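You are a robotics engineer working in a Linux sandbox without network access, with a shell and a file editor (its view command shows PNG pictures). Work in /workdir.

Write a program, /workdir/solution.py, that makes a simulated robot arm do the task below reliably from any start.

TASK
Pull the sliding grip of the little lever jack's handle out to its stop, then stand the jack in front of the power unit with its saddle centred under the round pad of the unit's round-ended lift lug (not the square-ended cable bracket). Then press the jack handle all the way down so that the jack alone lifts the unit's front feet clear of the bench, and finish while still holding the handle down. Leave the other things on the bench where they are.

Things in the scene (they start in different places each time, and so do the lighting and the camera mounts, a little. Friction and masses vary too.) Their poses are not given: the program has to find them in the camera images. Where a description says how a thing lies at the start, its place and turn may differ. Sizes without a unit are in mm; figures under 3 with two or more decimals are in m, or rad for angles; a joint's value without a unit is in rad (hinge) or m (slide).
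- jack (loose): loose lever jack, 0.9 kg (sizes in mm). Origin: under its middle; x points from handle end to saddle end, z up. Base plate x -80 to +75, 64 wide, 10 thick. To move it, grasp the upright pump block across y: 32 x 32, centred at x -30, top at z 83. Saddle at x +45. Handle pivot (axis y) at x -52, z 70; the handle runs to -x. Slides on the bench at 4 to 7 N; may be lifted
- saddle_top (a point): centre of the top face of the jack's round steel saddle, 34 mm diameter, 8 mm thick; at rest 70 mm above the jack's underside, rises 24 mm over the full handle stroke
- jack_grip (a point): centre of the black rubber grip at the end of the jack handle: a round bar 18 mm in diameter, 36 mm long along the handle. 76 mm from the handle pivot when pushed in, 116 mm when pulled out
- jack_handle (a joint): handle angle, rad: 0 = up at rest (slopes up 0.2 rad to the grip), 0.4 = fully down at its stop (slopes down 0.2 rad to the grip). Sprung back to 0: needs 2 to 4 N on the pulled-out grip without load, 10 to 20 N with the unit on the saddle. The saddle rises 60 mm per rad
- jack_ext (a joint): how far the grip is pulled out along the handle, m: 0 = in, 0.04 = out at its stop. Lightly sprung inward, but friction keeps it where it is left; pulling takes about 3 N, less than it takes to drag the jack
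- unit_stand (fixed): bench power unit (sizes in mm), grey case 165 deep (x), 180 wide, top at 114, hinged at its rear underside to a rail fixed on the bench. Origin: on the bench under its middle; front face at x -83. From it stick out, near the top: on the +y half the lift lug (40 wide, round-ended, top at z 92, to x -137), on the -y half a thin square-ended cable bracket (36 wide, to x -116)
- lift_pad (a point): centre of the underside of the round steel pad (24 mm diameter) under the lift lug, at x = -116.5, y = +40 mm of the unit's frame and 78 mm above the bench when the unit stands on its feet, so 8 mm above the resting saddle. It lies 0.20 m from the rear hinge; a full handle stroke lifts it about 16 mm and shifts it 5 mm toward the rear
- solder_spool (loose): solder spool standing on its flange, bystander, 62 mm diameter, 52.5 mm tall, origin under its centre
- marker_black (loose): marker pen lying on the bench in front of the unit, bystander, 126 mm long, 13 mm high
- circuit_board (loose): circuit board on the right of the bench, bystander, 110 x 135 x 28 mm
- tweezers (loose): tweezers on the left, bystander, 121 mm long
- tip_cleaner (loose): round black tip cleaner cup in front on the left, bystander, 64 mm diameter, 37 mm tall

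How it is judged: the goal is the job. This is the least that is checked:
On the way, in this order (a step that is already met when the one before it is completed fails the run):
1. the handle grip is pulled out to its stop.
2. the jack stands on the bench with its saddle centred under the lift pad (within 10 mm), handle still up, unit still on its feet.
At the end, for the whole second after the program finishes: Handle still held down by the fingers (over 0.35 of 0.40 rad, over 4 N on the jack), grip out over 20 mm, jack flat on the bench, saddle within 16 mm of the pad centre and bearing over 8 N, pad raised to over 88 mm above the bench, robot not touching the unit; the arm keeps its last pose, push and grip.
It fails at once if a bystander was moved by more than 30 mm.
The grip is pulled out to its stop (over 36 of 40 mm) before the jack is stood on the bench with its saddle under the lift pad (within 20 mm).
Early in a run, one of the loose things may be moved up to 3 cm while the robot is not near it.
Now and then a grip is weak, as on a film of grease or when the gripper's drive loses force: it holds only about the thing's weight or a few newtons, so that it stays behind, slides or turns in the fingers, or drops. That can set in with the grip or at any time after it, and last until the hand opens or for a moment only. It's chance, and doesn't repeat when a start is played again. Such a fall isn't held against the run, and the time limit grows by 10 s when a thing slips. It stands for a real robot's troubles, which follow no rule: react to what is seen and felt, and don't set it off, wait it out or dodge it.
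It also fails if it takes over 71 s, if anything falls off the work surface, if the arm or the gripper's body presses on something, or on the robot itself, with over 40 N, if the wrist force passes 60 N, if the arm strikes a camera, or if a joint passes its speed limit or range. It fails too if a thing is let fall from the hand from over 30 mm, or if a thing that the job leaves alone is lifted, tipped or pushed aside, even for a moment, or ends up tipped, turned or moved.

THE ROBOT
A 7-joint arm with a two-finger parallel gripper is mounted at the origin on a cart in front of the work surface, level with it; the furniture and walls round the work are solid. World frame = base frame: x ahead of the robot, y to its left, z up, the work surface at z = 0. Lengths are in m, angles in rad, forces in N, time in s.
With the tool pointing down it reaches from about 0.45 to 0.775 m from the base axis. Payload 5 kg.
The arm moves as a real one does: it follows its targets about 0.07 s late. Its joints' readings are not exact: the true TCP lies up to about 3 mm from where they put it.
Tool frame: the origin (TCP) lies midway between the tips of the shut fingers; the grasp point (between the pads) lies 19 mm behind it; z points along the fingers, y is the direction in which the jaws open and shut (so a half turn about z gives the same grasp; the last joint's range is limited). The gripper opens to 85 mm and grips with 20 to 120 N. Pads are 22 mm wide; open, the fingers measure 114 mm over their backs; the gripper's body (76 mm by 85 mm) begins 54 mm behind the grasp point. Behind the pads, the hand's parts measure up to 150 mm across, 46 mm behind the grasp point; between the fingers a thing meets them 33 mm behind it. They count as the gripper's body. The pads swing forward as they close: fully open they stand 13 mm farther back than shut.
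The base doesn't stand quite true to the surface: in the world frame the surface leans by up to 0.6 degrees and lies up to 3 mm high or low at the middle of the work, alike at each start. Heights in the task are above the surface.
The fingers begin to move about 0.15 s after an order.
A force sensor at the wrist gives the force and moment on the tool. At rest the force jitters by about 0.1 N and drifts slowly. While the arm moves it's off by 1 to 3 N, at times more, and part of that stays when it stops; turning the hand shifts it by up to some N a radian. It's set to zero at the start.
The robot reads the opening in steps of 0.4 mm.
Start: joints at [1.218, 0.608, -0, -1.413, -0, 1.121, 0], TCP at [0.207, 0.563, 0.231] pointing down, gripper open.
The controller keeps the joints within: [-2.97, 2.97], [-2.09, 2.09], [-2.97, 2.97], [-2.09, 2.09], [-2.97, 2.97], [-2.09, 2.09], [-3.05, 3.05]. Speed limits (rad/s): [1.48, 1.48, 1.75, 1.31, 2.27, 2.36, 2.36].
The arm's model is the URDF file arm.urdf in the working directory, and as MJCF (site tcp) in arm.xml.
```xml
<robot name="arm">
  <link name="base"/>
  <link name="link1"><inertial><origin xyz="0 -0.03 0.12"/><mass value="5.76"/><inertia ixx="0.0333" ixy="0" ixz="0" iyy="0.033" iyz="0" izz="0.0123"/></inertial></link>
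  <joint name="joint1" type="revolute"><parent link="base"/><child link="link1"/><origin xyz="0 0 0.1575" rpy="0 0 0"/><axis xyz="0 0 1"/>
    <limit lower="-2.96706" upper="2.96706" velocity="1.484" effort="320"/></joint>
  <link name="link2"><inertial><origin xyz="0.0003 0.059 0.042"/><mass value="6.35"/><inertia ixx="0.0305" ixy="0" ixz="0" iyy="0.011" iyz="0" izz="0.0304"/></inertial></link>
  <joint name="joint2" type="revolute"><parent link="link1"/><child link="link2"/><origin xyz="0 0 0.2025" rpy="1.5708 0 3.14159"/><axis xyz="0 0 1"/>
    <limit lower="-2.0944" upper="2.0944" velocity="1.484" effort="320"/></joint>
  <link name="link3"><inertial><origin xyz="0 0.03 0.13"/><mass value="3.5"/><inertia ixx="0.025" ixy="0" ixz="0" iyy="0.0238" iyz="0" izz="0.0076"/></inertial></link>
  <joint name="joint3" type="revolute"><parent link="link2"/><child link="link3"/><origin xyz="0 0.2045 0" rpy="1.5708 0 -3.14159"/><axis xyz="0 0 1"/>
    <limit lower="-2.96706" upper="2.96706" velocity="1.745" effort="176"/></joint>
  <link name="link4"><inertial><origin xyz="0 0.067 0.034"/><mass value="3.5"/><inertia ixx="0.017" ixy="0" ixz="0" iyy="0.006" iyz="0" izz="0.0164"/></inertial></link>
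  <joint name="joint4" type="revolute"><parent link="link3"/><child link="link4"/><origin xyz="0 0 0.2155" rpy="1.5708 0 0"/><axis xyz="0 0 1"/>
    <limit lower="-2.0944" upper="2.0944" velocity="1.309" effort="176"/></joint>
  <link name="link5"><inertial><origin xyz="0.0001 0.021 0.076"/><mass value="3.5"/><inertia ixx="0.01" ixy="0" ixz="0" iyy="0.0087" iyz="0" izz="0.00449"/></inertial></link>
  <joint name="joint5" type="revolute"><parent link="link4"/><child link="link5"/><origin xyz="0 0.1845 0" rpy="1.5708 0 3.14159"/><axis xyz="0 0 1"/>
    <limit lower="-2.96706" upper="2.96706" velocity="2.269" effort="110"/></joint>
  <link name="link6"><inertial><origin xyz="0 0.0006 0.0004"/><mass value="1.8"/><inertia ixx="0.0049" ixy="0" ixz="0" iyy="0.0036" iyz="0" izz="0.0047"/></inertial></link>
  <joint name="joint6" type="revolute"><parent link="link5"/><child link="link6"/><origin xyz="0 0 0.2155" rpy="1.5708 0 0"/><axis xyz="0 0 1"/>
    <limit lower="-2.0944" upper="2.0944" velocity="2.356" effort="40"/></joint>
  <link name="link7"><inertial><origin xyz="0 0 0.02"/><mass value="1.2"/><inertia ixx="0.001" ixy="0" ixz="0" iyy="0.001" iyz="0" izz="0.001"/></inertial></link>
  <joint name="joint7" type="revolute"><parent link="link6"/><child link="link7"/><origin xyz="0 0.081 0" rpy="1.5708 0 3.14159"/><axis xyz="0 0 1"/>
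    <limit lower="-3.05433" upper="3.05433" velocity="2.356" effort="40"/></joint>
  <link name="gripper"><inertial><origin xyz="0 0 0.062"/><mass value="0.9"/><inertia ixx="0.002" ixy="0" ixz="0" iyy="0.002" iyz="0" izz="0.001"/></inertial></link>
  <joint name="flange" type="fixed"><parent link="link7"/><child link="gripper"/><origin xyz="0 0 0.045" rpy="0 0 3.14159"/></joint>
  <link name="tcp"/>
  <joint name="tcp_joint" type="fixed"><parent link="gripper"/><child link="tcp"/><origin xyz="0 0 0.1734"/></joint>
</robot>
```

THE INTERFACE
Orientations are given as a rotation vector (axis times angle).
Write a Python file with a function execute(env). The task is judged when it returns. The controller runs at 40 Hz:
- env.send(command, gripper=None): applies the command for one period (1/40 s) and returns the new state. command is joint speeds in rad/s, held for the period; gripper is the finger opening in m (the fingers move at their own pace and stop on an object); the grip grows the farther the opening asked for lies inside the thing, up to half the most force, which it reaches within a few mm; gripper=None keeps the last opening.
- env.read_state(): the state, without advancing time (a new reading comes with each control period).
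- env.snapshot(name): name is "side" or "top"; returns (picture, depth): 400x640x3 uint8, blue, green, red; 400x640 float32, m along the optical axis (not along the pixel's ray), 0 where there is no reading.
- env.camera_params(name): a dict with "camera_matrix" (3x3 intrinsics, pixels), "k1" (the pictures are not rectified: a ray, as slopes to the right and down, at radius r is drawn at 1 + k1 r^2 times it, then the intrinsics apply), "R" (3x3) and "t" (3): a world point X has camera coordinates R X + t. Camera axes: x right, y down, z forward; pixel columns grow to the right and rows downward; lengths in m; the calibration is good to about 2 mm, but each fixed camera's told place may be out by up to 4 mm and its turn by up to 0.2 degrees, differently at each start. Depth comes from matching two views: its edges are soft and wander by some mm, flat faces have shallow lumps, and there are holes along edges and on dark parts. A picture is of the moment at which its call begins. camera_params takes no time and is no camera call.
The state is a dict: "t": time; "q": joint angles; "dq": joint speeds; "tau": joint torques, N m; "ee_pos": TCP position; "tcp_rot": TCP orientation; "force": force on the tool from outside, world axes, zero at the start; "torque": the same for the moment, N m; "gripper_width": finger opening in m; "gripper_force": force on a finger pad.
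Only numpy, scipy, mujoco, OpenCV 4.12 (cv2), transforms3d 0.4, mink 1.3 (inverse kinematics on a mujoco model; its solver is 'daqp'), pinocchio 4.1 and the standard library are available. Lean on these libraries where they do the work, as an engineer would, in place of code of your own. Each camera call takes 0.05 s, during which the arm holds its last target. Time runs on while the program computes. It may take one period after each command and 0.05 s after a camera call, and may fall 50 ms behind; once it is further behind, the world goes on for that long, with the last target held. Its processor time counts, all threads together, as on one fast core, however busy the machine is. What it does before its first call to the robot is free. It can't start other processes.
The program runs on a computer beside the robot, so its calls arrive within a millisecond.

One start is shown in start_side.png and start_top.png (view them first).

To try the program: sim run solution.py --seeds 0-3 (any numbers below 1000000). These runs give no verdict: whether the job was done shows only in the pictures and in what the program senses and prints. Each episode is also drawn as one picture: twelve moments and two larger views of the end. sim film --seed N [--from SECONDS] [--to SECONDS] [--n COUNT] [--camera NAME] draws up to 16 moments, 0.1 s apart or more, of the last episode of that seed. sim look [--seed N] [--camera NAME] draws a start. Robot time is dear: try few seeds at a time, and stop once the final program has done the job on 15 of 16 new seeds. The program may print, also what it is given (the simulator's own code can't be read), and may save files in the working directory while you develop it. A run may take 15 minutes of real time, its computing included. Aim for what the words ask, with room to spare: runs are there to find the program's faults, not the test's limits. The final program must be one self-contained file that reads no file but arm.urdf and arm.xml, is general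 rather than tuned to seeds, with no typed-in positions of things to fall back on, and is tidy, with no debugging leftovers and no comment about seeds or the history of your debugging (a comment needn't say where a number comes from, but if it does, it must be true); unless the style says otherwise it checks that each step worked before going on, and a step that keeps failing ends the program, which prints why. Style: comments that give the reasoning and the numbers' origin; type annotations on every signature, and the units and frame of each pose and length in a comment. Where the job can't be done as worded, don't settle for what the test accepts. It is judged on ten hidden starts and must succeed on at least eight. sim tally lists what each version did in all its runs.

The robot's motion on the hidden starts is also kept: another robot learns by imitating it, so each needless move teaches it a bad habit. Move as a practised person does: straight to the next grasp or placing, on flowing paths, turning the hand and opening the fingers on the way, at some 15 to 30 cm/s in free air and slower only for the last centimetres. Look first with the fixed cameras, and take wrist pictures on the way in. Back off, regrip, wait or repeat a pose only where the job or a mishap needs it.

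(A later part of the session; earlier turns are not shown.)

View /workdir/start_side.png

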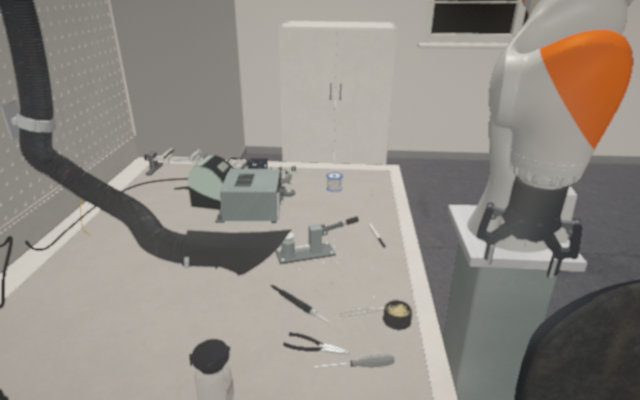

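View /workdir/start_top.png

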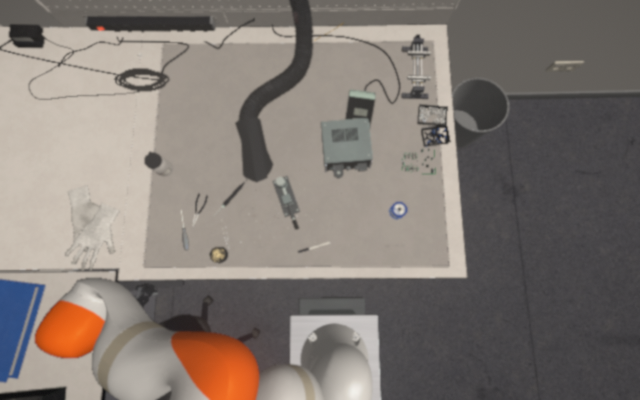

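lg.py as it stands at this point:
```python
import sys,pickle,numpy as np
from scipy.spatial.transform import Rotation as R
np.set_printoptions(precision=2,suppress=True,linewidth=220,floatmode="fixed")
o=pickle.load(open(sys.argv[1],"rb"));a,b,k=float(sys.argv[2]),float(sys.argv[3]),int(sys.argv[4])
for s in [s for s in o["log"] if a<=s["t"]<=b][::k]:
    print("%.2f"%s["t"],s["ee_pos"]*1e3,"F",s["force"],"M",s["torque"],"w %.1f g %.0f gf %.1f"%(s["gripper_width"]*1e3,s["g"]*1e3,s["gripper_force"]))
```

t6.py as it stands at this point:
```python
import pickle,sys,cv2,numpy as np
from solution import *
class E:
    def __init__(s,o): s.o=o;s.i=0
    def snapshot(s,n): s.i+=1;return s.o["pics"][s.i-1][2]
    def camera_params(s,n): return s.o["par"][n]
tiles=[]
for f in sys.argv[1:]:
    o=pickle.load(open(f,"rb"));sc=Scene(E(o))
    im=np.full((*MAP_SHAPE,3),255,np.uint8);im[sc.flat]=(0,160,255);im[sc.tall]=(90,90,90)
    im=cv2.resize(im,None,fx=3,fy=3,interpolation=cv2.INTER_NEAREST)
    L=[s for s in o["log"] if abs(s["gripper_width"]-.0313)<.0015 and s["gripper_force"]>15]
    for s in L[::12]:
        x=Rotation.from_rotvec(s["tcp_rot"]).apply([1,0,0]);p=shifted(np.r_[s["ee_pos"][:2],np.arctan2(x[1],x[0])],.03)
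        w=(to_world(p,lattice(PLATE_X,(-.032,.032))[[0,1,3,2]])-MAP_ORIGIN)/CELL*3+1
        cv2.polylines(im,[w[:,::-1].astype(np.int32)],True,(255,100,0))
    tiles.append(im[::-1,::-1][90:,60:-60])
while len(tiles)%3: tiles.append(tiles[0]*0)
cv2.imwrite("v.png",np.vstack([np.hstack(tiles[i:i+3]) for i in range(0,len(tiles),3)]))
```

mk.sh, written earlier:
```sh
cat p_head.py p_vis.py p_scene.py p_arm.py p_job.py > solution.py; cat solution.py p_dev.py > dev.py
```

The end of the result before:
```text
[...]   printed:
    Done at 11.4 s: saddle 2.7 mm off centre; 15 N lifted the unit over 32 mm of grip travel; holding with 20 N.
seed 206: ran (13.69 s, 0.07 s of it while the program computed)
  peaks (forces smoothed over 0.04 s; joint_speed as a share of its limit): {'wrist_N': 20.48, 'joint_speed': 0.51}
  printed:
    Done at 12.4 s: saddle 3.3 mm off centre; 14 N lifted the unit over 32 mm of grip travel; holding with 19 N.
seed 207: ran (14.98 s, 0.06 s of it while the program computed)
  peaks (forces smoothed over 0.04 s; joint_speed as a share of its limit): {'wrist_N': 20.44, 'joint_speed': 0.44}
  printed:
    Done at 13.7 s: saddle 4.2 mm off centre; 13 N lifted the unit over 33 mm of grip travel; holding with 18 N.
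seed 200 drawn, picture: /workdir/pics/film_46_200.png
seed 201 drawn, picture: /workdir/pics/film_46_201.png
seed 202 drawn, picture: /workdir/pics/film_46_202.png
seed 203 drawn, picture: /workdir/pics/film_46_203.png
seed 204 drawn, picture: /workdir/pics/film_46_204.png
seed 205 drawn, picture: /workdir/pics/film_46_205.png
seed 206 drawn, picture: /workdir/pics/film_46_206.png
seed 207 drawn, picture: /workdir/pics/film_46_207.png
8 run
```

```bash
cd /workdir; sh mk.sh; sed -i 's/>40:/>52:/' dev.py; sim run dev.py --seeds 200 | grep -v draw; sim run dev.py --seeds 203 | grep -v draw; cat > t7.py <<'E'
import pickle,glob,numpy as np
exec(open("t6.py").read().split("tiles=[]")[0])
np.set_printoptions(precision=0,suppress=True,linewidth=220)
seen=set();rows=[]
for f in sorted(glob.glob("data/r_*.pkl")):
    o=pickle.load(open(f,"rb"));L=o["log"];key=round(float(o["par"]["top"]["t"][0]),6)
    k=[i for i,s in enumerate(L) if s["gripper_width"]<.001 and s["force"][2]>8]
    if not k or key in seen: continue
    seen.add(key);sc=Scene(E(o));U=sc.unit
    seg=L[k[0]:k[0]+70];z=np.array([s["ee_pos"][2] for s in seg]);n=z.argmin()+1;F=np.array([s["force"][2] for s in seg])[:n];z=np.minimum.accumulate(z[:n])
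    rows.append((to_world(U,np.array([[.0825,-.09]]))[0]*1e3,U*1e3,np.interp(np.arange(2,30,2)*1e-3,z[0]-z,F),f))
for r in sorted(rows,key=lambda r:r[0][0]): print(*r)
E
python3 t7.py
```

View /workdir/pics/film_46_200.png

View /workdir/pics/film_46_203.png

```text
seed 200: ran (14.34 s, 0.12 s of it while the program computed)
  peaks (forces smoothed over 0.04 s; joint_speed as a share of its limit): {'wrist_N': 47.82, 'joint_speed': 0.39}
  printed:
    data/r_611031515.pkl
      ext 40.0
    Stopped: something blocks the unit: 48 N leave the handle 8 mm short of its stop
1 run
seed 203: ran (12.62 s, 0.42 s of it while the program computed)
  peaks (forces smoothed over 0.04 s; joint_speed as a share of its limit): {'wrist_N': 48.74, 'joint_speed': 0.45}
  printed:
    data/r_653216723.pkl
      ext 37.5
    Stopped: something blocks the unit: 48 N leave the handle 3 mm short of its stop
1 run
[ 706. -237.] [ 673. -120. -461.] [15. 16. 16. 16. 16. 16. 15. 15. 16. 16. 16. 16. 15. 16.] data/r_587486186.pkl
[729.   1.] [ 666.  105. -191.] [17. 17. 18. 18. 19. 19. 18. 17. 18. 18. 19. 17. 17. 18.] data/r_165889308.pkl
[745. -49.] [671.  48. -94.] [14. 14. 14. 14. 15. 15. 14. 14. 14. 15. 15. 14. 14. 15.] data/r_141824532.pkl
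[ 775. -155.] [697. -61. -56.] [15. 15. 16. 16. 16. 16. 17. 17. 16. 16. 16. 15. 16. 16.] data/r_962215861.pkl
[ 803. -125.] [ 735.  -24. -147.] [18. 18. 18. 19. 19. 19. 19. 20. 20. 20. 19. 19. 18. 19.] data/r_754964879.pkl
[806. -49.] [732.  47. -84.] [16. 15. 15. 15. 15. 15. 16. 16. 15. 16. 15. 14. 15. 15.] data/r_754963900.pkl
[ 809. -112.] [733. -17. -68.] [17. 17. 17. 17. 17. 18. 18. 18. 18. 18. 18. 17. 18. 17.] data/r_118303680.pkl
[814. -57.] [718.  17. 171.] [17. 17. 18. 18. 18. 18. 18. 18. 18. 18. 18. 18. 18. 18.] data/r_328816557.pkl
[819. -46.] [723.  30. 157.] [17. 18. 18. 19. 19. 19. 20. 20. 19. 19. 18. 17. 19. 19.] data/r_68667424.pkl
[833.  37.] [733. 108. 207.] [14. 15. 15. 14. 15. 15. 15. 15. 15. 15. 15. 13. 15. 15.] data/r_541839868.pkl
[ 835. -139.] [ 775.  -33. -225.] [15. 16. 17. 16. 17. 17. 17. 16. 16. 17. 16. 16. 16. 17.] data/r_754966927.pkl
[841. -91.] [ 772.    9. -141.] [17. 17. 18. 18. 18. 19. 22. 26. 32. 38. 43. 45. 45. 45.] data/r_611031515.pkl
[ 847. -106.] [ 782.   -2. -187.] [16. 16. 16. 16. 16. 16. 18. 21. 25. 30. 36. 34. 34. 34.] data/r_205622961.pkl
[ 849. -115.] [ 778.  -16. -118.] [16. 16. 16. 17. 17. 17. 17. 18. 21. 25. 31. 37. 41. 43.] data/r_653216723.pkl
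[ 850. -107.] [ 781.   -6. -138.] [13. 13. 13. 13. 13. 13. 13. 13. 14. 15. 19. 23. 26. 29.] data/r_271924100.pkl
[852. -70.] [ 779.   27. -100.] [16. 16. 15. 16. 17. 17. 17. 17. 17. 17. 17. 16. 16. 17.] data/r_541839821.pkl
[ 855. -138.] [ 788.  -36. -158.] [15. 15. 15. 16. 16. 16. 15. 16. 16. 17. 16. 15. 17. 16.] data/r_587490354.pkl
[ 880. -107.] [788. -27. 120.] [19. 18. 19. 20. 20. 20. 20. 20. 20. 20. 19. 19. 20. 20.] data/r_963856044.pkl
```

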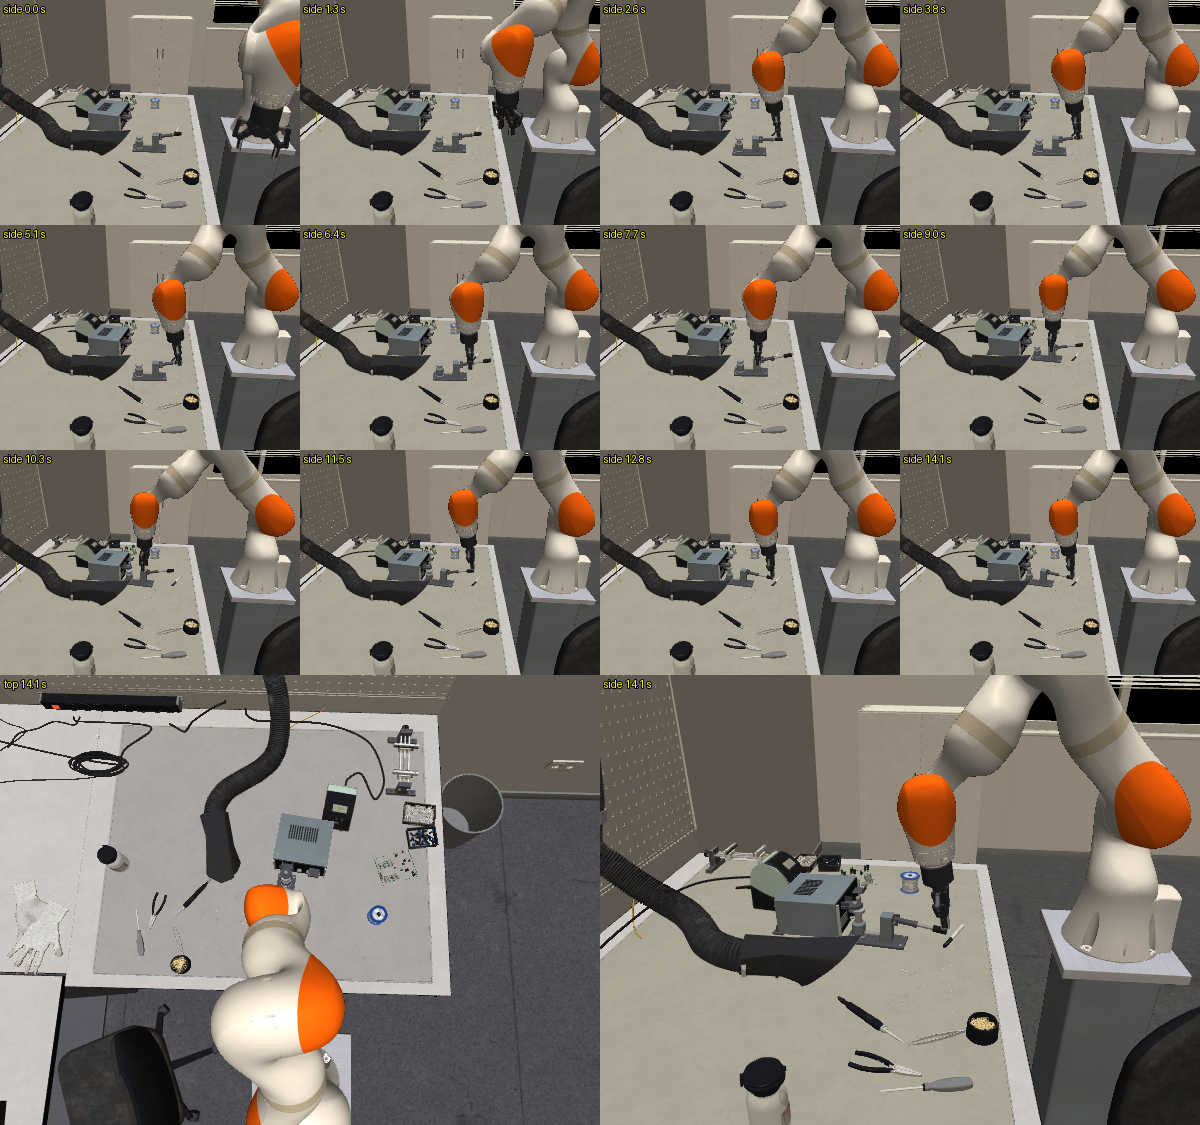

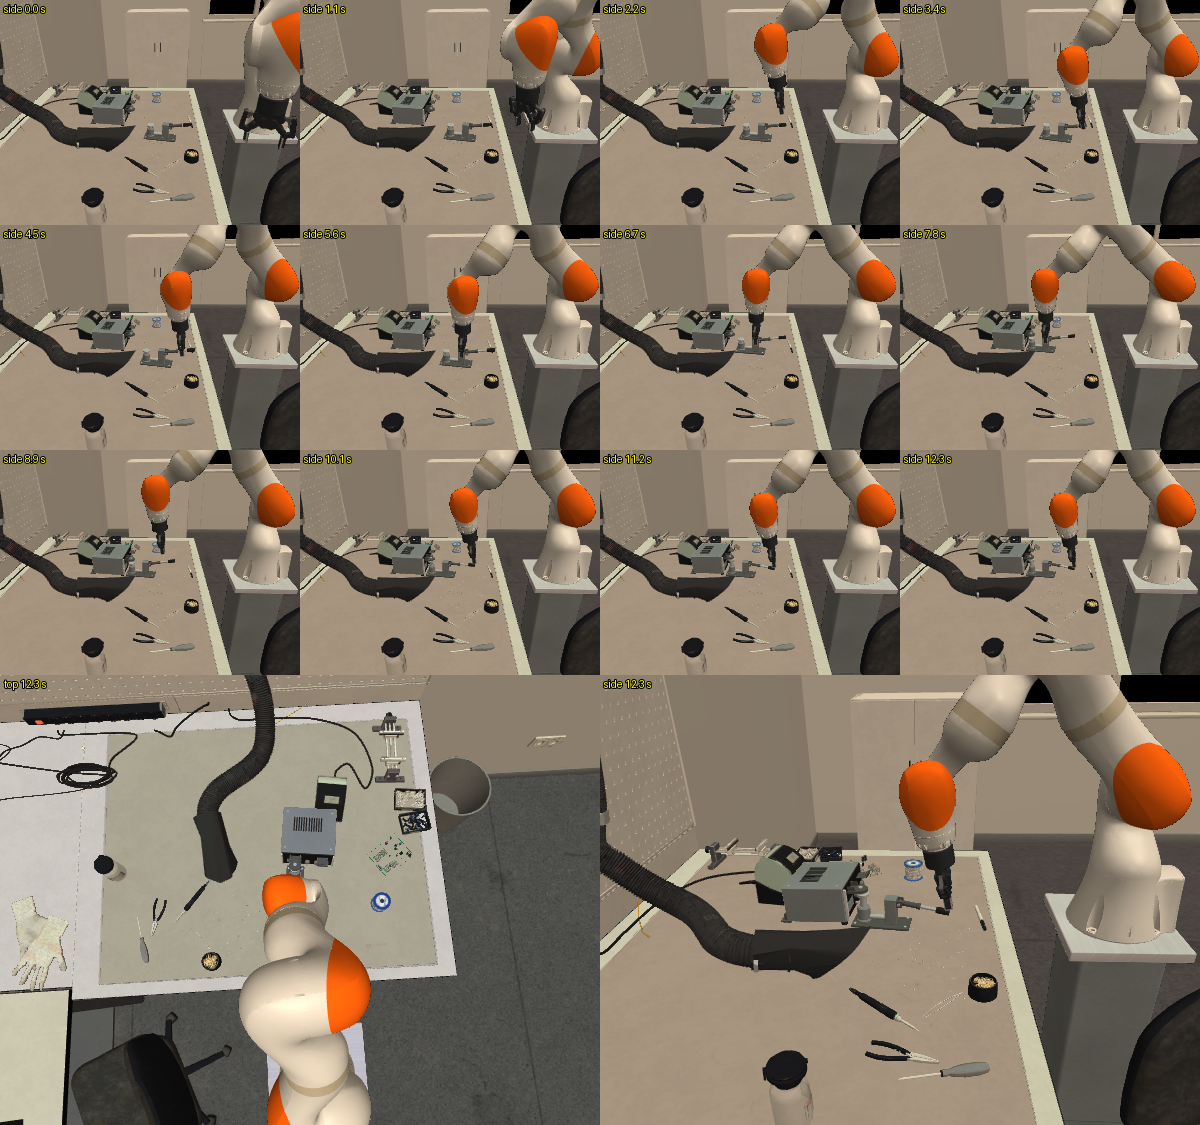

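```bash
cd /workdir; python3 lg.py data/r_611031515.pkl 1.8 10.6 8; python3 t6.py data/r_611031515.pkl data/r_653216723.pkl
```

View /workdir/v.png

```text
1.82 [396.71 260.29 178.01] F [-2.80  2.37  2.03] M [ 0.17 -0.11 -0.03] w 49.9 g 50 gf 0.0
2.02 [420.59 218.62 161.89] F [ 0.92 -2.81  2.38] M [-0.09 -0.29  0.00] w 49.9 g 50 gf 0.0
2.22 [422.58 205.35 129.74] F [-0.86 -0.06  2.07] M [ 0.02 -0.22 -0.03] w 49.9 g 50 gf 0.0
2.42 [414.03 204.98  89.97] F [-1.96  0.19 -0.63] M [ 0.01 -0.22 -0.03] w 49.9 g 50 gf 0.0
2.62 [410.94 204.96  73.71] F [ 0.23 -0.76  2.43] M [ 0.13 -0.26 -0.03] w 49.9 g 50 gf 2.3
2.87 [410.51 204.92  75.53] F [ 1.89 -0.76  0.82] M [ 0.10 -0.62 -0.08] w 49.9 g 50 gf 1.4
3.07 [410.91 206.62 110.16] F [-0.39 -2.12 -2.70] M [-0.03 -0.22 -0.01] w 49.9 g 50 gf 0.0
3.27 [416.60 221.51 152.26] F [-1.27  0.16  2.04] M [-0.04 -0.17 -0.01] w 49.9 g 50 gf 0.0
3.47 [422.86 245.42 149.21] F [1.31 0.79 3.40] M [ 0.08 -0.25 -0.03] w 49.9 g 50 gf 0.0
3.67 [415.18 248.00 109.01] F [-0.52 -0.46 -1.67] M [ 0.00 -0.22 -0.03] w 49.9 g 50 gf 0.0
3.87 [409.50 248.28  81.79] F [-0.61 -0.83 -0.72] M [-0.01 -0.23 -0.01] w 49.9 g 50 gf 0.0
4.12 [407.47 248.11  71.25] F [-0.39  0.56 -0.02] M [-0.01 -0.23 -0.02] w 49.9 g 50 gf 0.0
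4.32 [407.89 239.04  71.32] F [-0.82  0.26  0.26] M [-0.01 -0.22 -0.03] w 49.9 g 50 gf 0.0
4.57 [408.11 232.38  71.32] F [-0.50  0.17 -0.08] M [ 0.02 -0.22 -0.03] w 49.9 g 0 gf 0.0
4.77 [408.07 232.43  71.30] F [-0.60  0.35 -0.14] M [-0.00 -0.21 -0.03] w 36.9 g 0 gf 0.0
4.97 [408.06 232.47  71.35] F [-1.51  0.97  3.40] M [0.18 0.08 0.02] w 16.1 g 0 gf 58.4
5.17 [399.85 232.15  73.08] F [3.61 1.82 2.42] M [ 0.18 -0.78  0.03] w 16.1 g 0 gf 58.5
5.37 [380.19 231.34  76.90] F [ 2.84 -0.76  1.48] M [-0.06 -0.85  0.05] w 16.1 g 0 gf 58.5
5.57 [369.48 230.98  78.60] F [ 5.21 -0.40  0.73] M [ 0.06 -1.52 -0.01] w 16.1 g 64 gf 58.8
5.82 [369.03 230.80  78.42] F [-1.16 -0.30  0.27] M [ 0.01 -0.20 -0.03] w 40.3 g 64 gf 0.0
6.02 [384.94 231.50  74.67] F [-3.51  0.41  1.57] M [-0.00 -0.12 -0.00] w 64.1 g 64 gf 0.0
6.22 [424.87 233.12  65.45] F [ 0.01  1.47 -0.47] M [-0.00 -0.12 -0.02] w 64.1 g 64 gf 0.0
6.42 [466.15 234.80  55.87] F [-0.94 -0.26 -0.17] M [ 0.01 -0.09 -0.01] w 64.1 g 64 gf 0.0
6.62 [496.37 235.94  48.84] F [ 0.87 -0.40  0.11] M [-0.00 -0.06 -0.00] w 64.1 g 64 gf 0.0
6.87 [509.26 236.48  45.83] F [-0.30  0.15 -0.42] M [ 0.01 -0.02 -0.02] w 64.1 g 0 gf 0.0
7.07 [509.30 236.51  45.85] F [-0.34  0.04 -0.24] M [ 0.01  0.00 -0.02] w 54.5 g 0 gf 0.0
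7.27 [509.42 236.84  46.04] F [-0.88  3.32  3.57] M [0.62 0.10 0.14] w 31.1 g 0 gf 61.2
7.52 [508.70 235.88  52.10] F [  0.71   2.03 -12.75] M [0.11 0.19 0.01] w 31.1 g 0 gf 60.1
7.72 [506.21 219.34  69.13] F [ 0.26  2.18 -8.34] M [0.32 0.21 0.01] w 31.1 g 0 gf 60.2
7.92 [508.87 178.07  68.88] F [-0.66  0.41 -8.58] M [-0.01  0.27 -0.02] w 31.1 g 0 gf 60.1
8.12 [522.16 137.46  68.77] F [-0.12 -1.30 -9.52] M [-0.16  0.14 -0.01] w 31.1 g 0 gf 60.1
8.32 [530.42 114.65  66.32] F [-0.77 -0.45 -9.00] M [-0.05  0.16 -0.02] w 31.1 g 0 gf 60.1
8.52 [533.24 105.94  62.69] F [ 0.54  1.20 -8.79] M [ 0.01  0.18 -0.00] w 31.1 g 0 gf 60.2
8.72 [535.23  99.59  59.12] F [ 0.62 -0.15 -9.62] M [0.03 0.19 0.01] w 31.1 g 0 gf 60.2
8.92 [538.24  93.77  55.50] F [-0.86  0.92 -8.49] M [0.03 0.23 0.01] w 31.1 g 0 gf 60.2
9.12 [546.88  87.33  51.89] F [-1.60 -0.32 -8.64] M [ 0.04  0.32 -0.01] w 31.1 g 0 gf 60.2
9.32 [569.88  79.61  48.97] F [ 3.47 -1.50 -9.21] M [-0.06 -0.10  0.00] w 31.1 g 0 gf 60.1
9.52 [580.53  77.60  48.43] F [-0.07 -0.41 -8.89] M [0.04 0.20 0.01] w 31.1 g 0 gf 60.2
9.72 [586.52  76.67  48.29] F [ 0.27 -0.17 -8.91] M [ 0.01  0.12 -0.01] w 31.1 g 0 gf 60.2
9.92 [586.54  76.68  47.06] F [ 0.15 -0.13 -9.40] M [ 0.02  0.18 -0.00] w 31.1 g 0 gf 60.2
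10.12 [586.51  76.69  45.25] F [-1.04  0.32 -7.71] M [ 0.06  0.34 -0.01] w 31.1 g 0 gf 60.2
10.32 [586.44  76.81  44.84] F [-6.65  0.73  5.99] M [-0.21  1.21 -0.07] w 31.1 g 50 gf 62.2
10.57 [586.68  76.75  47.27] F [-0.63 -0.02 -2.00] M [ 0.00 -0.01 -0.01] w 49.9 g 50 gf 0.0
```

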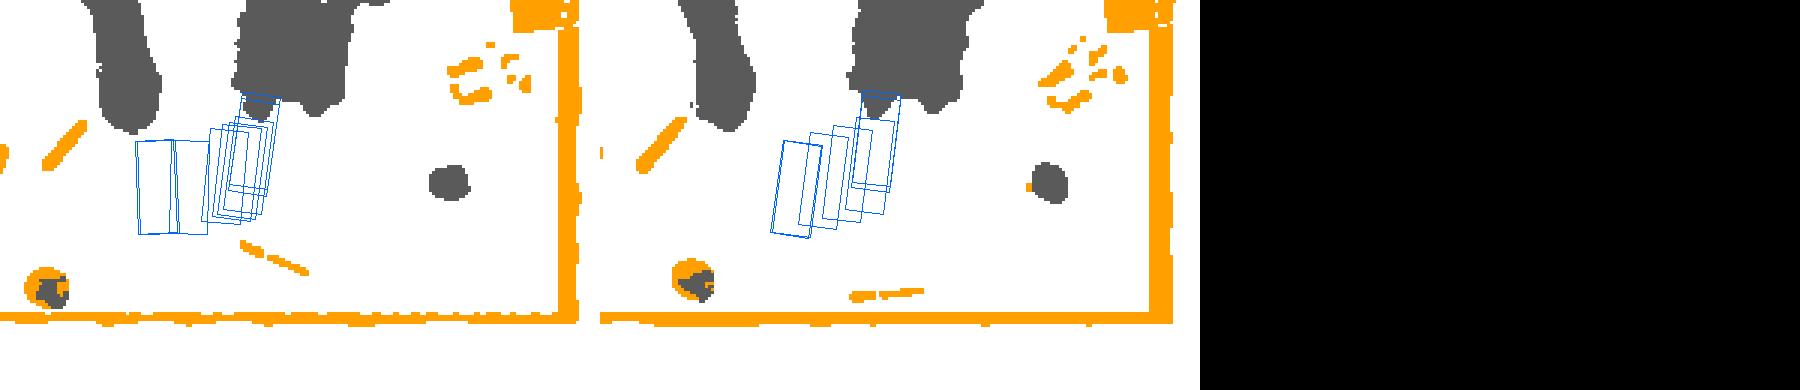

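```bash
cd /workdir && cat solution.py | sed -n 1,560p
```

```bash
cd /workdir && cat solution.py | sed -n 560,1200p; cat p_dev.py; cat mk.sh
```

```text
"""Pull out a lever jack's handle, stand the jack under a power unit's lift pad and press it down.

Units are m, rad, N and s. "World" is the robot's base frame: x ahead, y left, z up.
A *place* is the array (x, y, yaw) of a thing that stands on the bench, in the world frame.
A *pose* is the array (x, y, z, yaw, lean) of the TCP in the world frame. With yaw and lean zero
the tool points down and the jaws close along y; a positive lean tips the wrist toward +x.
"""
from __future__ import annotations

from collections import Counter, deque
from collections.abc import Callable
from dataclasses import dataclass
from typing import Any

import cv2
import mink
import mujoco
import numpy as np
from scipy.interpolate import BSpline
from scipy.spatial.transform import Rotation

Array = np.ndarray

# Jack, from the task text; m, jack frame (origin under the plate, x toward the saddle).
PLATE_X = (-0.080, 0.075)
PLATE_HALF_WIDTH = 0.032
BLOCK_X = -0.030
BLOCK_WIDTH = 0.032
BLOCK_TOP = 0.083
SADDLE_X = 0.045
SADDLE_RADIUS = 0.017
PIVOT = np.array([-0.052, 0.0, 0.070])
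GRIP_IN = 0.076  # pivot to the grip's centre when pushed in
GRIP_TRAVEL = 0.040
GRIP_RADIUS = 0.009
GRIP_LENGTH = 0.036
REST_SLOPE = 0.2  # rad; the handle slopes up by this at rest and down by this at its stop

# Power unit, from the task text; m, unit frame (origin on the bench under its middle).
CASE_HALF = (0.0825, 0.090)
CASE_TOP = 0.111  # the lid's flat face as the depth pictures show it; the task gives 114 overall
PAD = np.array([-0.1165, 0.040])
LUG_RADIUS = 0.020
LUG_TOP = 0.092


class StepFailed(Exception):
    """A step cannot be completed; the message says why."""


# ---------------------------------------------------------------------------------- geometry

def wrap(angle: float) -> float:
    """The same angle in -pi..pi."""
    return float((angle + np.pi) % (2 * np.pi) - np.pi)


def to_world(places: Array, points: Array) -> Array:
    """World xy (..., n, 2) of a thing's own points (n, 2 or 3), for each of its places (..., 3)."""
    x, y, yaw = (places[..., i, None] for i in range(3))
    cos, sin = np.cos(yaw), np.sin(yaw)
    return np.stack([x + cos * points[:, 0] - sin * points[:, 1],
                     y + sin * points[:, 0] + cos * points[:, 1]], -1)


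def shifted(place: Array, ahead: float, left: float = 0.0, turn: float = 0.0) -> Array:
    """A place moved along its own x and y (m) and then turned (rad)."""
    return np.append(to_world(place, np.array([[ahead, left]]))[0], place[2] + turn)


def lattice(*axes: Any) -> Array:
    """Every combination of the given coordinate values, one per row."""
    return np.stack(np.meshgrid(*axes, indexing="ij"), -1).reshape(-1, len(axes))


def ring(x: float, y: float, radius: float, heights: tuple[float, ...]) -> Array:
    """Rim points of an upright cylinder, m in its owner's frame."""
    angle, z = lattice(np.arange(16) * np.pi / 8, heights).T
    return np.c_[x + radius * np.cos(angle), y + radius * np.sin(angle), z]


def on_handle(reach: Any, slope: float = REST_SLOPE) -> Array:
    """Jack-frame point(s) on the handle's axis, `reach` m from the pivot."""
    return PIVOT + np.multiply.outer(reach, [-np.cos(slope), 0.0, np.sin(slope)])


def handle_bar(start: float, end: float, radius: float) -> Array:
    """Rim points of a round bar along the resting handle, m in the jack frame."""
    angle, reach = lattice(np.arange(12) * np.pi / 6, (start, end)).T
    return on_handle(reach) + radius * np.c_[np.sin(angle) * np.sin(REST_SLOPE), np.cos(angle),
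                                             np.sin(angle) * np.cos(REST_SLOPE)]


@dataclass
class Shape:
    """How a thing looks, as convex point sets (m, its own frame)."""

    parts: list[Array]  # their joint outline is matched to the picture
    screens: list[Array]  # too pale or small to match, but they hide the outline behind them
    dark: bool  # darker than the bench under any lighting


def jack_shape(extension: float) -> Shape:
    """The jack with its grip `extension` m out. Sizes the task omits are read off the pictures."""
    half, grip = BLOCK_WIDTH / 2, GRIP_IN + extension
    block = ((BLOCK_X - half, BLOCK_X + half), (-half, half))
    return Shape(
        parts=[lattice(PLATE_X, (-PLATE_HALF_WIDTH, PLATE_HALF_WIDTH), (0.0, 0.010)),
               lattice(*block, (0.010, 0.065)),
               ring(SADDLE_X, 0.0, 0.018, (0.010, 0.040)),  # ram
               handle_bar(0.0, 0.045, 0.0075),  # handle tube
               handle_bar(grip - GRIP_LENGTH / 2, grip + GRIP_LENGTH / 2, GRIP_RADIUS)],
        screens=[lattice(*block, (0.065, BLOCK_TOP)),
                 ring(SADDLE_X, 0.0, SADDLE_RADIUS, (0.040, 0.070)),
                 lattice((BLOCK_X, SADDLE_X), (-0.006, 0.006), (0.010, 0.030)),  # oil pipe
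                 lattice((-0.062, BLOCK_X), (-half, half), (0.058, 0.080)),  # pivot cheeks
                 handle_bar(0.045, grip - GRIP_LENGTH / 2, 0.006)],  # sliding rod
        dark=True)


def unit_shape() -> Shape:
    """The case's top face and the round-ended lug, which is about 6 mm thick in the pictures."""
    depth, width = CASE_HALF
    lug = (LUG_TOP - 0.006, LUG_TOP)
    root = lattice((-depth - 0.012, -depth), (PAD[1] - LUG_RADIUS, PAD[1] + LUG_RADIUS), lug)
    return Shape(parts=[lattice((-depth, depth), (-width, width), (CASE_TOP,)),
                        np.vstack([ring(*PAD, LUG_RADIUS, lug), root])],
                 screens=[root], dark=False)


def jack_relief() -> Array:
    """Rows (x, y, height) that tell the jack from other things in a height map; m, jack frame."""
    return np.vstack([
        lattice(BLOCK_X + np.array([-0.008, 0.008]), (-0.008, 0.0, 0.008), (BLOCK_TOP,)),
        lattice(SADDLE_X + np.array([-0.005, 0.005]), (-0.005, 0.005), (0.065,)),
        on_handle(np.linspace(0.01, 0.08, 6)),
        lattice((0.005, 0.012), (0.0,), (0.02,)),
        lattice(np.linspace(-0.12, 0.07, 7), (-0.036, 0.036), (0.005,))])


def unit_relief() -> Array:
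    """Rows (x, y, height) that tell the unit from other things in a height map; m, unit frame."""
    across = np.linspace(-0.07, 0.07, 4)
    return np.vstack([
        lattice(across, np.linspace(-0.08, 0.08, 4), (CASE_TOP,)),
        lattice(across, (-0.105, 0.105), (0.0,)),
        lattice((0.098,), across, (0.0,)),
        lattice((-0.105, -0.120), PAD[1] + np.array([-0.008, 0.0, 0.008]), (LUG_TOP,)),
        lattice((-0.125,), (-0.005, 0.005, 0.075, 0.085), (0.0,))])


# ------------------------------------------------------------------------------------ vision

CELL = 0.005  # m; bench maps are a little coarser than the top camera's 4 mm pixels
MAP_ORIGIN = np.array([0.20, -0.60])  # m, world xy; the maps cover the arm's reach and the unit
MAP_SHAPE = (160, 240)  # cells along world x and y
MATCH = 0.3  # share of an outline that must lie on edges; unhidden things give 0.65 or more
LINEAR_LIGHT = (255 * np.linspace(0, 1, 256) ** 2.2).astype(np.float32)  # undoes a gamma of 2.2


def map_cells(xy: Array) -> tuple[Array, Array]:
    """Map indices of world xy points, clamped to the map."""
    index = np.rint((xy - MAP_ORIGIN) / CELL).astype(np.int32)
    return index[..., 0].clip(0, MAP_SHAPE[0] - 1), index[..., 1].clip(0, MAP_SHAPE[1] - 1)


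@dataclass
class Bench:
    """The bench as a plane through z = 0 in the middle of the maps."""

    slope: Array  # dz/dx and dz/dy, world frame

    def z(self, xy: Array) -> Array:
        """World height (m) of the bench at world xy."""
        return (xy - MAP_ORIGIN - CELL * np.array(MAP_SHAPE) / 2) @ self.slope

    def points(self, places: Array, points: Array) -> Array:
        """World xyz (..., n, 3) of a thing's own points (n, 3) when it stands at `places`."""
        xy = to_world(places, points)
        return np.concatenate([xy, (self.z(xy) + points[:, 2])[..., None]], -1)


class View:
    """One picture from a fixed camera, with its calibration."""

    def __init__(self, picture: Array, depth: Array, params: dict[str, Any]) -> None:
        # The lens blurs in linear light; with the gamma left in, edges would creep into dark parts.
        self.picture = cv2.LUT(picture, LINEAR_LIGHT)
        self.depth = depth
        self.matrix, self.k1 = params["camera_matrix"], params["k1"]
        self.rotation, self.translation = params["R"], params["t"]

    def project(self, points: Array) -> tuple[Array, Array]:
        """Pixels (..., 2) and depths (m) of world points (..., 3)."""
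        local = points @ self.rotation.T + self.translation
        ray = local[..., :2] / local[..., 2:]
        ray = ray * (1 + self.k1 * (ray ** 2).sum(-1, keepdims=True))
        return ray * np.diag(self.matrix)[:2] + self.matrix[:2, 2], local[..., 2]

    def cloud(self) -> Array:
        """World points (n, 3) of the depth readings over the mapped part of the bench."""
        far = MAP_ORIGIN + CELL * np.array(MAP_SHAPE)
        corners = self.project(lattice(*zip(MAP_ORIGIN, far), (0.0,)))[0]
        mapped = np.zeros(self.depth.shape, np.uint8)
        cv2.fillConvexPoly(mapped, cv2.convexHull(corners.astype(np.int32)), 1)
        row, column = np.nonzero(mapped & (self.depth > 0))
        drawn = (np.c_[column, row] - self.matrix[:2, 2]) / np.diag(self.matrix)[:2]
        ray = drawn
        for _ in range(2):  # the distortion is a few per cent, so this converges at once
            ray = drawn / (1 + self.k1 * (ray ** 2).sum(1, keepdims=True))
        local = np.c_[ray, np.ones(len(ray))] * self.depth[row, column, None]
        return (local - self.translation) @ self.rotation

    def colours(self, pixels: Array) -> Array:
        """Interpolated colours (a, b, 3) at pixels (a, b, 2)."""
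        return cv2.remap(self.picture, pixels.astype(np.float32), None, cv2.INTER_LINEAR,
                         borderMode=cv2.BORDER_REPLICATE)

    def contrast(self, pixels: Array, normals: Array, dark: bool) -> Array:
        """Colour change (0..255) over one pixel along outward `normals`, at pixels (a, b, 2).

        For a thing that is `dark` against the bench, only brightening outward counts.
        """
        change = self.colours(pixels + normals / 2) - self.colours(pixels - normals / 2)
        return np.maximum(change.mean(-1), 0) if dark else np.sqrt((change ** 2).mean(-1))

    def hidden(self, points: Array, margin: float = 0.05) -> Array:
        """Which world points (n, 3) have something over `margin` m nearer at their pixel."""
        pixels, depth = self.project(points)
        around = np.rint(pixels[:, None] + lattice((-2, 0, 2), (-2, 0, 2))).astype(np.float32)
        seen = cv2.remap(self.depth, around, None, cv2.INTER_NEAREST)
        return ((seen > 0) & (seen < depth[:, None] - margin)).any(1) | (seen == 0).all(1)


def height_map(view: View) -> tuple[Bench, Array]:
    """The bench's lean, and a map of heights (m) above it, from the top camera's depth."""
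    cloud = view.cloud()
    design = np.c_[cloud[:, :2], np.ones(len(cloud))]
    height = cloud[:, 2]
    for band in (0.020, 0.008, 0.006):  # closes in on twice the depth noise of 3 mm
        flat = np.abs(height) < band
        plane = np.linalg.lstsq(design[flat], cloud[flat, 2], rcond=None)[0]
        height = cloud[:, 2] - design @ plane
    # The plane's level is not kept: the depth's bias is larger than the 3 mm the bench may be off.
    heights = np.zeros(MAP_SHAPE, np.float32)
    low = height < 0.25  # anything higher is the arm or the hose passing overhead
    np.maximum.at(heights, map_cells(cloud[low, :2]), height[low].astype(np.float32))
    return Bench(plane[:2]), heights


def detect(heights: Array, relief: Array, anchor: Array) -> tuple[Array, float]:
    """The place at which a relief best matches the height map, and its mean misfit (m).

    `anchor` is the middle of a flat top (x, y, height, width; m, thing's frame). Only map cells
    with such a top round them are tried for it, each at every turn.
    """
    level = (np.abs(cv2.medianBlur(heights, 3) - anchor[2]) < 0.015).astype(np.uint8)
    inset = cv2.distanceTransform(level, cv2.DIST_L2, 3) * CELL
    cells = np.argwhere((inset > 0.3 * anchor[3]) & (inset < 0.8 * anchor[3]))
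    if not len(cells):
        return np.zeros(3), np.inf
    yaws = np.radians(np.arange(-180, 180, 5))
    places = np.c_[np.repeat(MAP_ORIGIN + CELL * cells, len(yaws), 0), np.tile(yaws, len(cells))]
    found = heights[map_cells(to_world(places, relief[:, :2] - anchor[:2]))]
    misfit = np.minimum(np.abs(found - relief[:, 2]), 0.04).mean(1)  # capped: holes, neighbours
    best = misfit.argmin()
    return shifted(places[best], -anchor[0], -anchor[1]), float(misfit[best])


def outline(view: View, bench: Bench, shape: Shape, place: Array) -> tuple[Array, Array]:
    """Points (m, thing's frame) about a pixel apart on a thing's outline, and its image normals."""
    hulls, points, normals = [], [], []
    for index, part in enumerate(shape.parts + shape.screens):
        pixels = view.project(bench.points(place, part))[0].astype(np.float32)
        order = cv2.convexHull(pixels, returnPoints=False)[:, 0]
        hulls.append(pixels[order])
        if index >= len(shape.parts):
            continue
        for start, end in zip(order, np.roll(order, -1)):
            side = pixels[end] - pixels[start]
            length = float(np.hypot(*side))
            count = round(length)
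            if count:
                along = (np.arange(count)[:, None] + 0.5) / count
                points.append(part[start] + along * (part[end] - part[start]))
                normals.append(np.tile([side[1] / length, -side[0] / length], (count, 1)))
    points, normals = np.vstack(points), np.vstack(normals)
    # A point is on the outline if no part lies just outside it, within the picture's blur.
    outside = view.project(bench.points(place, points))[0] + 1.5 * normals
    free = [all(cv2.pointPolygonTest(hull, tuple(pixel), False) < 0 for hull in hulls)
            for pixel in outside.tolist()]
    return points[free], normals[free]


def fit(view: View, bench: Bench, shape: Shape, guess: Array,
        reach: tuple[float, float, float]) -> tuple[Array, float]:
    """The place that lays a thing's outline on the picture's edges, and the share that matches.

    Searches within `reach` (world x and y in m, yaw in rad) of the guess, then refines to a
    fraction of a pixel. A coordinate whose reach is zero is known and stays as it is.
    """
    points, normals = outline(view, bench, shape, guess)
    steps = (0.005, 0.007, 0.07)  # each moves the outline by a pixel or so, less than the blur
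    trials = guess + lattice(*(step * np.arange(-round(far / step), round(far / step) + 1)
                               for far, step in zip(reach, steps)))
    pixels = view.project(bench.points(trials, points[::4]))[0]
    place = trials[np.tanh(view.contrast(pixels, normals[::4], shape.dark) / 15).sum(1).argmax()]

    points, normals = outline(view, bench, shape, place)
    total = len(points)
    visible = ~view.hidden(bench.points(place, points))
    points, normals = points[visible], normals[visible]
    if len(points) < 20:
        return place, 0.0
    offsets = np.arange(-2.0, 2.01, 0.25)  # pixels along the normal
    nudges = np.vstack([np.zeros(3), 1e-4 * np.diag(np.sign(reach))])
    swell = 0.0  # pixels; glare eats into dark things all round, which must not shift the fit
    for _ in range(6):
        pixels = view.project(bench.points(place + nudges, points))[0] + swell * normals
        motion = ((pixels[1:] - pixels[0]) * normals).sum(-1).T / 1e-4
        jacobian = np.c_[motion, np.ones(len(points))]
        profile = view.contrast(pixels[0, :, None] + offsets[:, None] * normals[:, None],
                                normals[:, None], shape.dark)
        peak = profile.max(1)
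        # The edge is at the centre of the profile's crest; faint and stray edges count less.
        crest = np.maximum(profile - 0.7 * peak[:, None], 0) + 1e-6
        residual = crest @ offsets / crest.sum(1)
        weight = np.minimum(peak / 15, 1) / np.sqrt(1 + (residual / 0.6) ** 2)
        step = np.linalg.lstsq(jacobian * weight[:, None], residual * weight, rcond=None)[0]
        place, swell = place + step[:3], float(np.clip(swell + step[3], -0.8, 0.3))
    return place, float(((np.abs(residual) < 0.7) & (peak > 5)).sum() / total)


def grip_extension(view: View, bench: Bench, jack: Array) -> float:
    """How far the grip is out (m): where along the handle the black 36 mm stretch lies."""
    step = 0.0005
    margin = GRIP_LENGTH / 2 + 0.008  # half the grip, and room for error in the jack's place
    reach = np.arange(GRIP_IN - margin, GRIP_IN + GRIP_TRAVEL + margin, step)
    pixels = view.project(bench.points(jack, on_handle(reach)))[0]
    grey = view.colours(pixels[None])[0].mean(1)
    # Grey falls steeply where the bright rod enters the grip, and rises again at the grip's end.
    fall = -np.gradient(cv2.GaussianBlur(grey[None], (0, 0), 3)[0])
    width = round(GRIP_LENGTH / step)
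    score = fall[:-width] - fall[width:]
    return float(np.clip(reach[score.argmax()] + GRIP_LENGTH / 2 - GRIP_IN, 0, GRIP_TRAVEL))


# ------------------------------------------------------------------------------------- scene

CARRY_HEIGHT = 0.017  # m; clears the 13 mm marker pen even if it was not seen
CROSS_HEIGHT = 0.027  # m; right over the pen, with room for a short slip; drops stay under 30 mm
SKIM_HEIGHT = 0.0035  # m; within the 8 mm between the resting saddle and the pad
CENTRED = 0.006  # m; the 10 mm allowed less twice the side camera's 2 mm scatter
# Seen from above (m, jack frame): the plate, and the 150 mm wide hand when it holds the block.
FOOTPRINT = lattice(np.linspace(*PLATE_X, 11), (-PLATE_HALF_WIDTH, 0.0, PLATE_HALF_WIDTH))
HAND = np.vstack([lattice((BLOCK_X - 0.025, BLOCK_X + 0.025), np.linspace(-0.075, 0.075, 7)),
                  lattice((BLOCK_X + 0.040,), (-0.04, 0.0, 0.04))])


def flat_things(view: View, bench: Bench, jack: Array, shape: Shape) -> Array:
    """Map of cells, other than the jack's, that differ in colour from the bench round them.

    This finds things like the marker pen, too thin for the depth picture. Cells that the camera
    cannot see are left clear.
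    """
    xy = MAP_ORIGIN + CELL * lattice(np.arange(MAP_SHAPE[0]), np.arange(MAP_SHAPE[1]))
    pixels, depth = view.project(np.c_[xy, bench.z(xy) + 0.006])  # half the pen's height
    pixels = pixels.reshape(*MAP_SHAPE, 2).astype(np.float32)
    seen = cv2.remap(view.depth, pixels, None, cv2.INTER_NEAREST)
    hidden = (np.abs(seen - depth.reshape(MAP_SHAPE)) > 0.035).astype(np.uint8)
    hidden = cv2.morphologyEx(hidden, cv2.MORPH_OPEN, np.ones((3, 3)))  # pinholes hide nothing
    corners = view.project(bench.points(jack, np.vstack(shape.parts + shape.screens)))[0]
    on_jack = cv2.fillConvexPoly(np.zeros(view.depth.shape, np.uint8),
                                 cv2.convexHull(np.rint(corners).astype(np.int32)), 1)
    hidden |= cv2.remap(on_jack, pixels, None, cv2.INTER_NEAREST)
    hidden = cv2.dilate(hidden, np.ones((7, 7))) > 0
    colour = view.colours(pixels).astype(np.uint8)
    colour[hidden] = np.median(colour[~hidden], 0)
    ground = cv2.medianBlur(colour, 31).astype(np.float32)  # 155 mm across, longer than the pen
    odd = (np.abs(colour - ground).max(-1) > 0.22 * ground.mean(-1)) & ~hidden
    return cv2.morphologyEx(odd.astype(np.uint8), cv2.MORPH_OPEN, np.ones((2, 2))) > 0


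def region(place: Array, x_range: tuple[float, float], half_width: float) -> Array:
    """Map of the cells inside a rectangle given in a thing's own frame (m)."""
    corners = to_world(place, lattice(x_range, (-half_width, half_width)))
    cells = np.rint((corners - MAP_ORIGIN) / CELL).astype(np.int32)[:, ::-1]
    return cv2.fillConvexPoly(np.zeros(MAP_SHAPE, np.uint8), cv2.convexHull(cells.copy()), 1) > 0


def gaps(blocked: Array, places: Array, points: Array) -> Array:
    """Distance (m) from a thing's own points to the nearest blocked cell, for each place."""
    room = cv2.distanceTransform((~blocked).astype(np.uint8), cv2.DIST_L2, 5) * CELL
    index = ((to_world(places, points) - MAP_ORIGIN) / CELL).astype(np.float32)
    row, column = index.reshape(-1, len(points), 2).transpose(2, 0, 1)
    found = cv2.remap(room, column, row, cv2.INTER_LINEAR, borderMode=cv2.BORDER_REPLICATE)
    return found.reshape(index.shape[:-1])


class Scene:
    """Where things are. All places are in the world frame as the top camera sees it."""

    def __init__(self, env: Any) -> None:
        self.env = env
        self.params = {name: dict(env.camera_params(name)) for name in ("top", "side")}
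        self.survey()

    def view(self, name: str) -> View:
        """A new picture from the named camera."""
        return View(*self.env.snapshot(name), self.params[name])

    def survey(self) -> None:
        """Find everything from scratch; the arm must be out of both cameras' way."""
        for _ in range(3):  # the pictures' noise is new each time
            top, side = self.view("top"), self.view("side")
            self.bench, heights = height_map(top)
            jack, jack_misfit = detect(heights, jack_relief(),
                                       np.array([BLOCK_X, 0.0, BLOCK_TOP, BLOCK_WIDTH]))
            unit, unit_misfit = detect(heights, unit_relief(),
                                       np.array([0.0, 0.0, CASE_TOP, 2 * CASE_HALF[0]]))
            if max(jack_misfit, unit_misfit) > 0.015:  # true matches give 3 to 6 mm
                continue
            near = (0.010, 0.010, 0.14)  # the height map's cells and turns, twice over
            self.unit, unit_match = fit(top, self.bench, unit_shape(), unit, near)
            self.jack, self.extension = jack, grip_extension(top, self.bench, jack)
            jack_match = self.fit_jack(top, near)
            self.extension = grip_extension(top, self.bench, self.jack)
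            if min(jack_match, unit_match) > MATCH:
                break
        else:
            raise StepFailed("the top camera does not show both the jack and the power unit")
        self.align_side_camera(side)
        covered = (region(self.jack, (-0.095, 0.090), 0.047)  # the jack and its soft depth edge
                   | region(self.jack, (-0.160 - self.extension, 0.0), 0.025))
        heights = np.where(covered, 0, cv2.medianBlur(heights, 3))
        self.tall = heights > 0.018  # in the way of the carried jack
        self.high = heights > 0.060  # in the way of the hand
        self.flat = flat_things(top, self.bench, self.jack, jack_shape(self.extension))

    def fit_jack(self, view: View, reach: tuple[float, float, float]) -> float:
        """Update the jack's place from a picture; returns the share of its outline that matches."""
        place, match = fit(view, self.bench, jack_shape(self.extension), self.jack, reach)
        if match > MATCH:
            self.jack = place
        return match

    def align_side_camera(self, side: View) -> None:
        """Shift the side camera's calibration until it agrees with the top camera.

        Its slanting view turns a few mm of calibration error into up to 30 mm along y. Once
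        aligned on the jack and the unit, it can follow the jack while the arm hides it from above.
        """
        eye = -side.translation @ side.rotation
        shifts = []
        for shape, place, middle in ((unit_shape(), self.unit, [[-0.04, 0.0, CASE_TOP]]),
                                     (jack_shape(self.extension), self.jack, [[-0.04, 0.0, 0.03]])):
            found, match = fit(side, self.bench, shape, place, (0.015, 0.035, 0.0))
            if match > MATCH:
                told, seen = self.bench.points(np.array([place, found]), np.array(middle))[:, 0]
                shifts.append(eye + (seen - eye) * (told[1] - eye[1]) / (seen[1] - eye[1]) - told)
        if not shifts:
            raise StepFailed("the side camera shows neither the jack nor the power unit")
        self.params["side"]["t"] = side.translation + side.rotation @ np.mean(shifts, 0)

    def track(self, yaw_known: bool) -> View | None:
        """Update the jack's place from a new side picture, which is returned; None if it is lost.

        The search covers a 30 mm push or slip. This view tells yaw only to about 0.05 rad, so
        the old yaw is kept unless the picture clearly differs.
        """
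        view = self.view("side")
        yaw = self.jack[2]
        match = self.fit_jack(view, (0.040, 0.042, 0.0 if yaw_known else 0.21))
        if 0 < abs(self.jack[2] - yaw) < 0.06:
            self.jack[2] = yaw
            self.fit_jack(view, (0.002, 0.002, 0.0))
        return view if match > MATCH else None

    def overhang(self) -> Array:
        """Map of the strip before the unit's face, where the lug and the bracket stick out."""
        return region(self.unit, (-0.150, -0.095), 0.068)

    def bystander_gaps(self, places: Array) -> Array:
        """Distance (m) from each `FOOTPRINT` point to anything but the unit, for each place."""
        fringe = cv2.dilate(self.tall.astype(np.uint8), np.ones((7, 7))) > 0  # a tall thing's sides
        unit = self.overhang() | region(self.unit, (-0.097, 0.100), CASE_HALF[1] + 0.015)
        return gaps((self.tall | self.flat & ~fringe) & ~unit, places, FOOTPRINT)

    def goal(self) -> Array:
        """The jack's place with its saddle under the pad.

        That is square to the unit, or turned and shifted a little if a bystander is within 10 mm.
        Centred, the plate's nose is only 3.5 mm from the unit's face, so the saddle is held back
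        by 1 mm, or as far as keeps the nose's corner 2.5 mm off.
        """
        turn, left = lattice((0, -0.07, 0.07, -0.14, 0.14), (0, -0.0025, 0.0025, -0.005, 0.005)).T
        nose = (PLATE_X[1] - SADDLE_X) * np.cos(turn) + PLATE_HALF_WIDTH * np.abs(np.sin(turn))
        back = np.maximum(0.001, nose + 0.0025 - (-PAD[0] - CASE_HALF[0]))
        places = np.array([shifted(shifted(self.unit, PAD[0] - b, PAD[1] + y, t), -SADDLE_X)
                           for b, y, t in zip(back, left, turn)])
        crowding = np.maximum(0.010 - self.bystander_gaps(places).min(1), 0)
        off_centre = np.hypot(back, left)
        cost = crowding + 0.3 * off_centre + 0.015 * np.abs(turn)  # only a clear gain is worth it
        return places[np.where(off_centre < CENTRED - 0.0005, cost, np.inf).argmin()]

    def saddle_error(self, place: Array) -> float:
        """Level distance (m) from the saddle of a jack at `place` to the pad's centre."""
        return float(np.linalg.norm(shifted(place, SADDLE_X)[:2] - shifted(self.unit, *PAD)[:2]))

    def is_placed(self) -> bool:
        """Whether the saddle is centred, or nearly as well as a crowded goal lets it be."""
        return self.saddle_error(self.jack) < max(CENTRED, self.saddle_error(self.goal()) + 0.003)

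    def draw_back(self) -> float:
        """How far (m) the jack should slide back to give the hand 10 mm of room at its block."""
        distances = np.arange(0.0, 0.091, 0.005)
        places = np.array([shifted(self.jack, -distance) for distance in distances])
        room = np.minimum(gaps(self.high, places, HAND).min(1), 0.010)
        rear = FOOTPRINT[:, 0] == PLATE_X[0]
        free = np.minimum.accumulate(self.bystander_gaps(places)[:, rear].min(1)) > 0.015
        return float(distances[np.where(free, room, 0).argmax()])

    def route(self) -> Array:
        """Waypoints (x, y, yaw, height above the bench) that take the jack under the pad.

        Of a family of curves to spots just short of the lug, takes the shortest that keeps the
        plate and the saddle off tall things, and neither ends on nor needlessly crosses a flat one.
        """
        goal = self.goal()
        goal[2] = self.jack[2] + wrap(goal[2] - self.jack[2])
        stand_off = LUG_RADIUS + SADDLE_RADIUS + 0.010
        if self.saddle_error(self.jack) < stand_off:  # at the lug there is no room to lift it
            return np.array([[*self.jack, SKIM_HEIGHT], [*goal, SKIM_HEIGHT]])

        # Cubic Bezier curves. `bearing` (rad) moves the spot round the lug, `early` and `late` (m)
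        # bow the curve away from the unit, and `delay` backs out first, before going sideways.
        family = lattice(np.linspace(-1.05, 1.05, 7), (0, 0.03, 0.06, 0.1, 0.15),
                         (0, 0.03, 0.06), (0, 1))
        bearing, early, late, delay = family.T[..., None, None]
        away = np.array([-np.cos(goal[2]), -np.sin(goal[2]), 0.0])
        left = np.array([away[1], -away[0], 0.0])
        span = goal + stand_off * (np.cos(bearing) * away + np.sin(bearing) * left) - self.jack
        u = np.linspace(0, 1, 16)[:, None]
        paths = (self.jack + 3 * u * (1 - u) ** 2 * (span * (1 - delay) / 3 + early * away)
                 + 3 * u ** 2 * (1 - u) * (span * 2 / 3 + late * away) + u ** 3 * span)

        # The plate may pass under the lug and the bracket; the saddle, when lifted, may not.
        plate_gap = gaps(self.tall & ~self.overhang(), paths, FOOTPRINT).min(-1)
        saddle_gap = gaps(self.tall, paths, np.array([[SADDLE_X, 0.0]]))[..., 0] - SADDLE_RADIUS
        tight = np.maximum(0.020 - plate_gap, 0) ** 2 + np.maximum(0.015 - saddle_gap, 0) ** 2
        flat_gap = self.bystander_gaps(paths).min(-1)
        over_flat = np.maximum(0.020 - flat_gap, 0) ** 2
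        # In m of path: 10 mm too near a tall thing costs 2 cm a sample, too near a flat thing
        # 0.5 mm, or 6 cm where the jack comes down; a slanting entry costs 8 cm a rad.
        cost = (np.linalg.norm(np.diff(paths[..., :2], axis=1), axis=-1).sum(1)
                + 200 * tight.sum(1) + 5 * over_flat.sum(1) + 600 * over_flat[:, -1]
                + 0.08 * np.abs(bearing.ravel()))
        best = cost.argmin()

        # Stay high until the last flat thing is passed, then glide down to fit under the pad.
```

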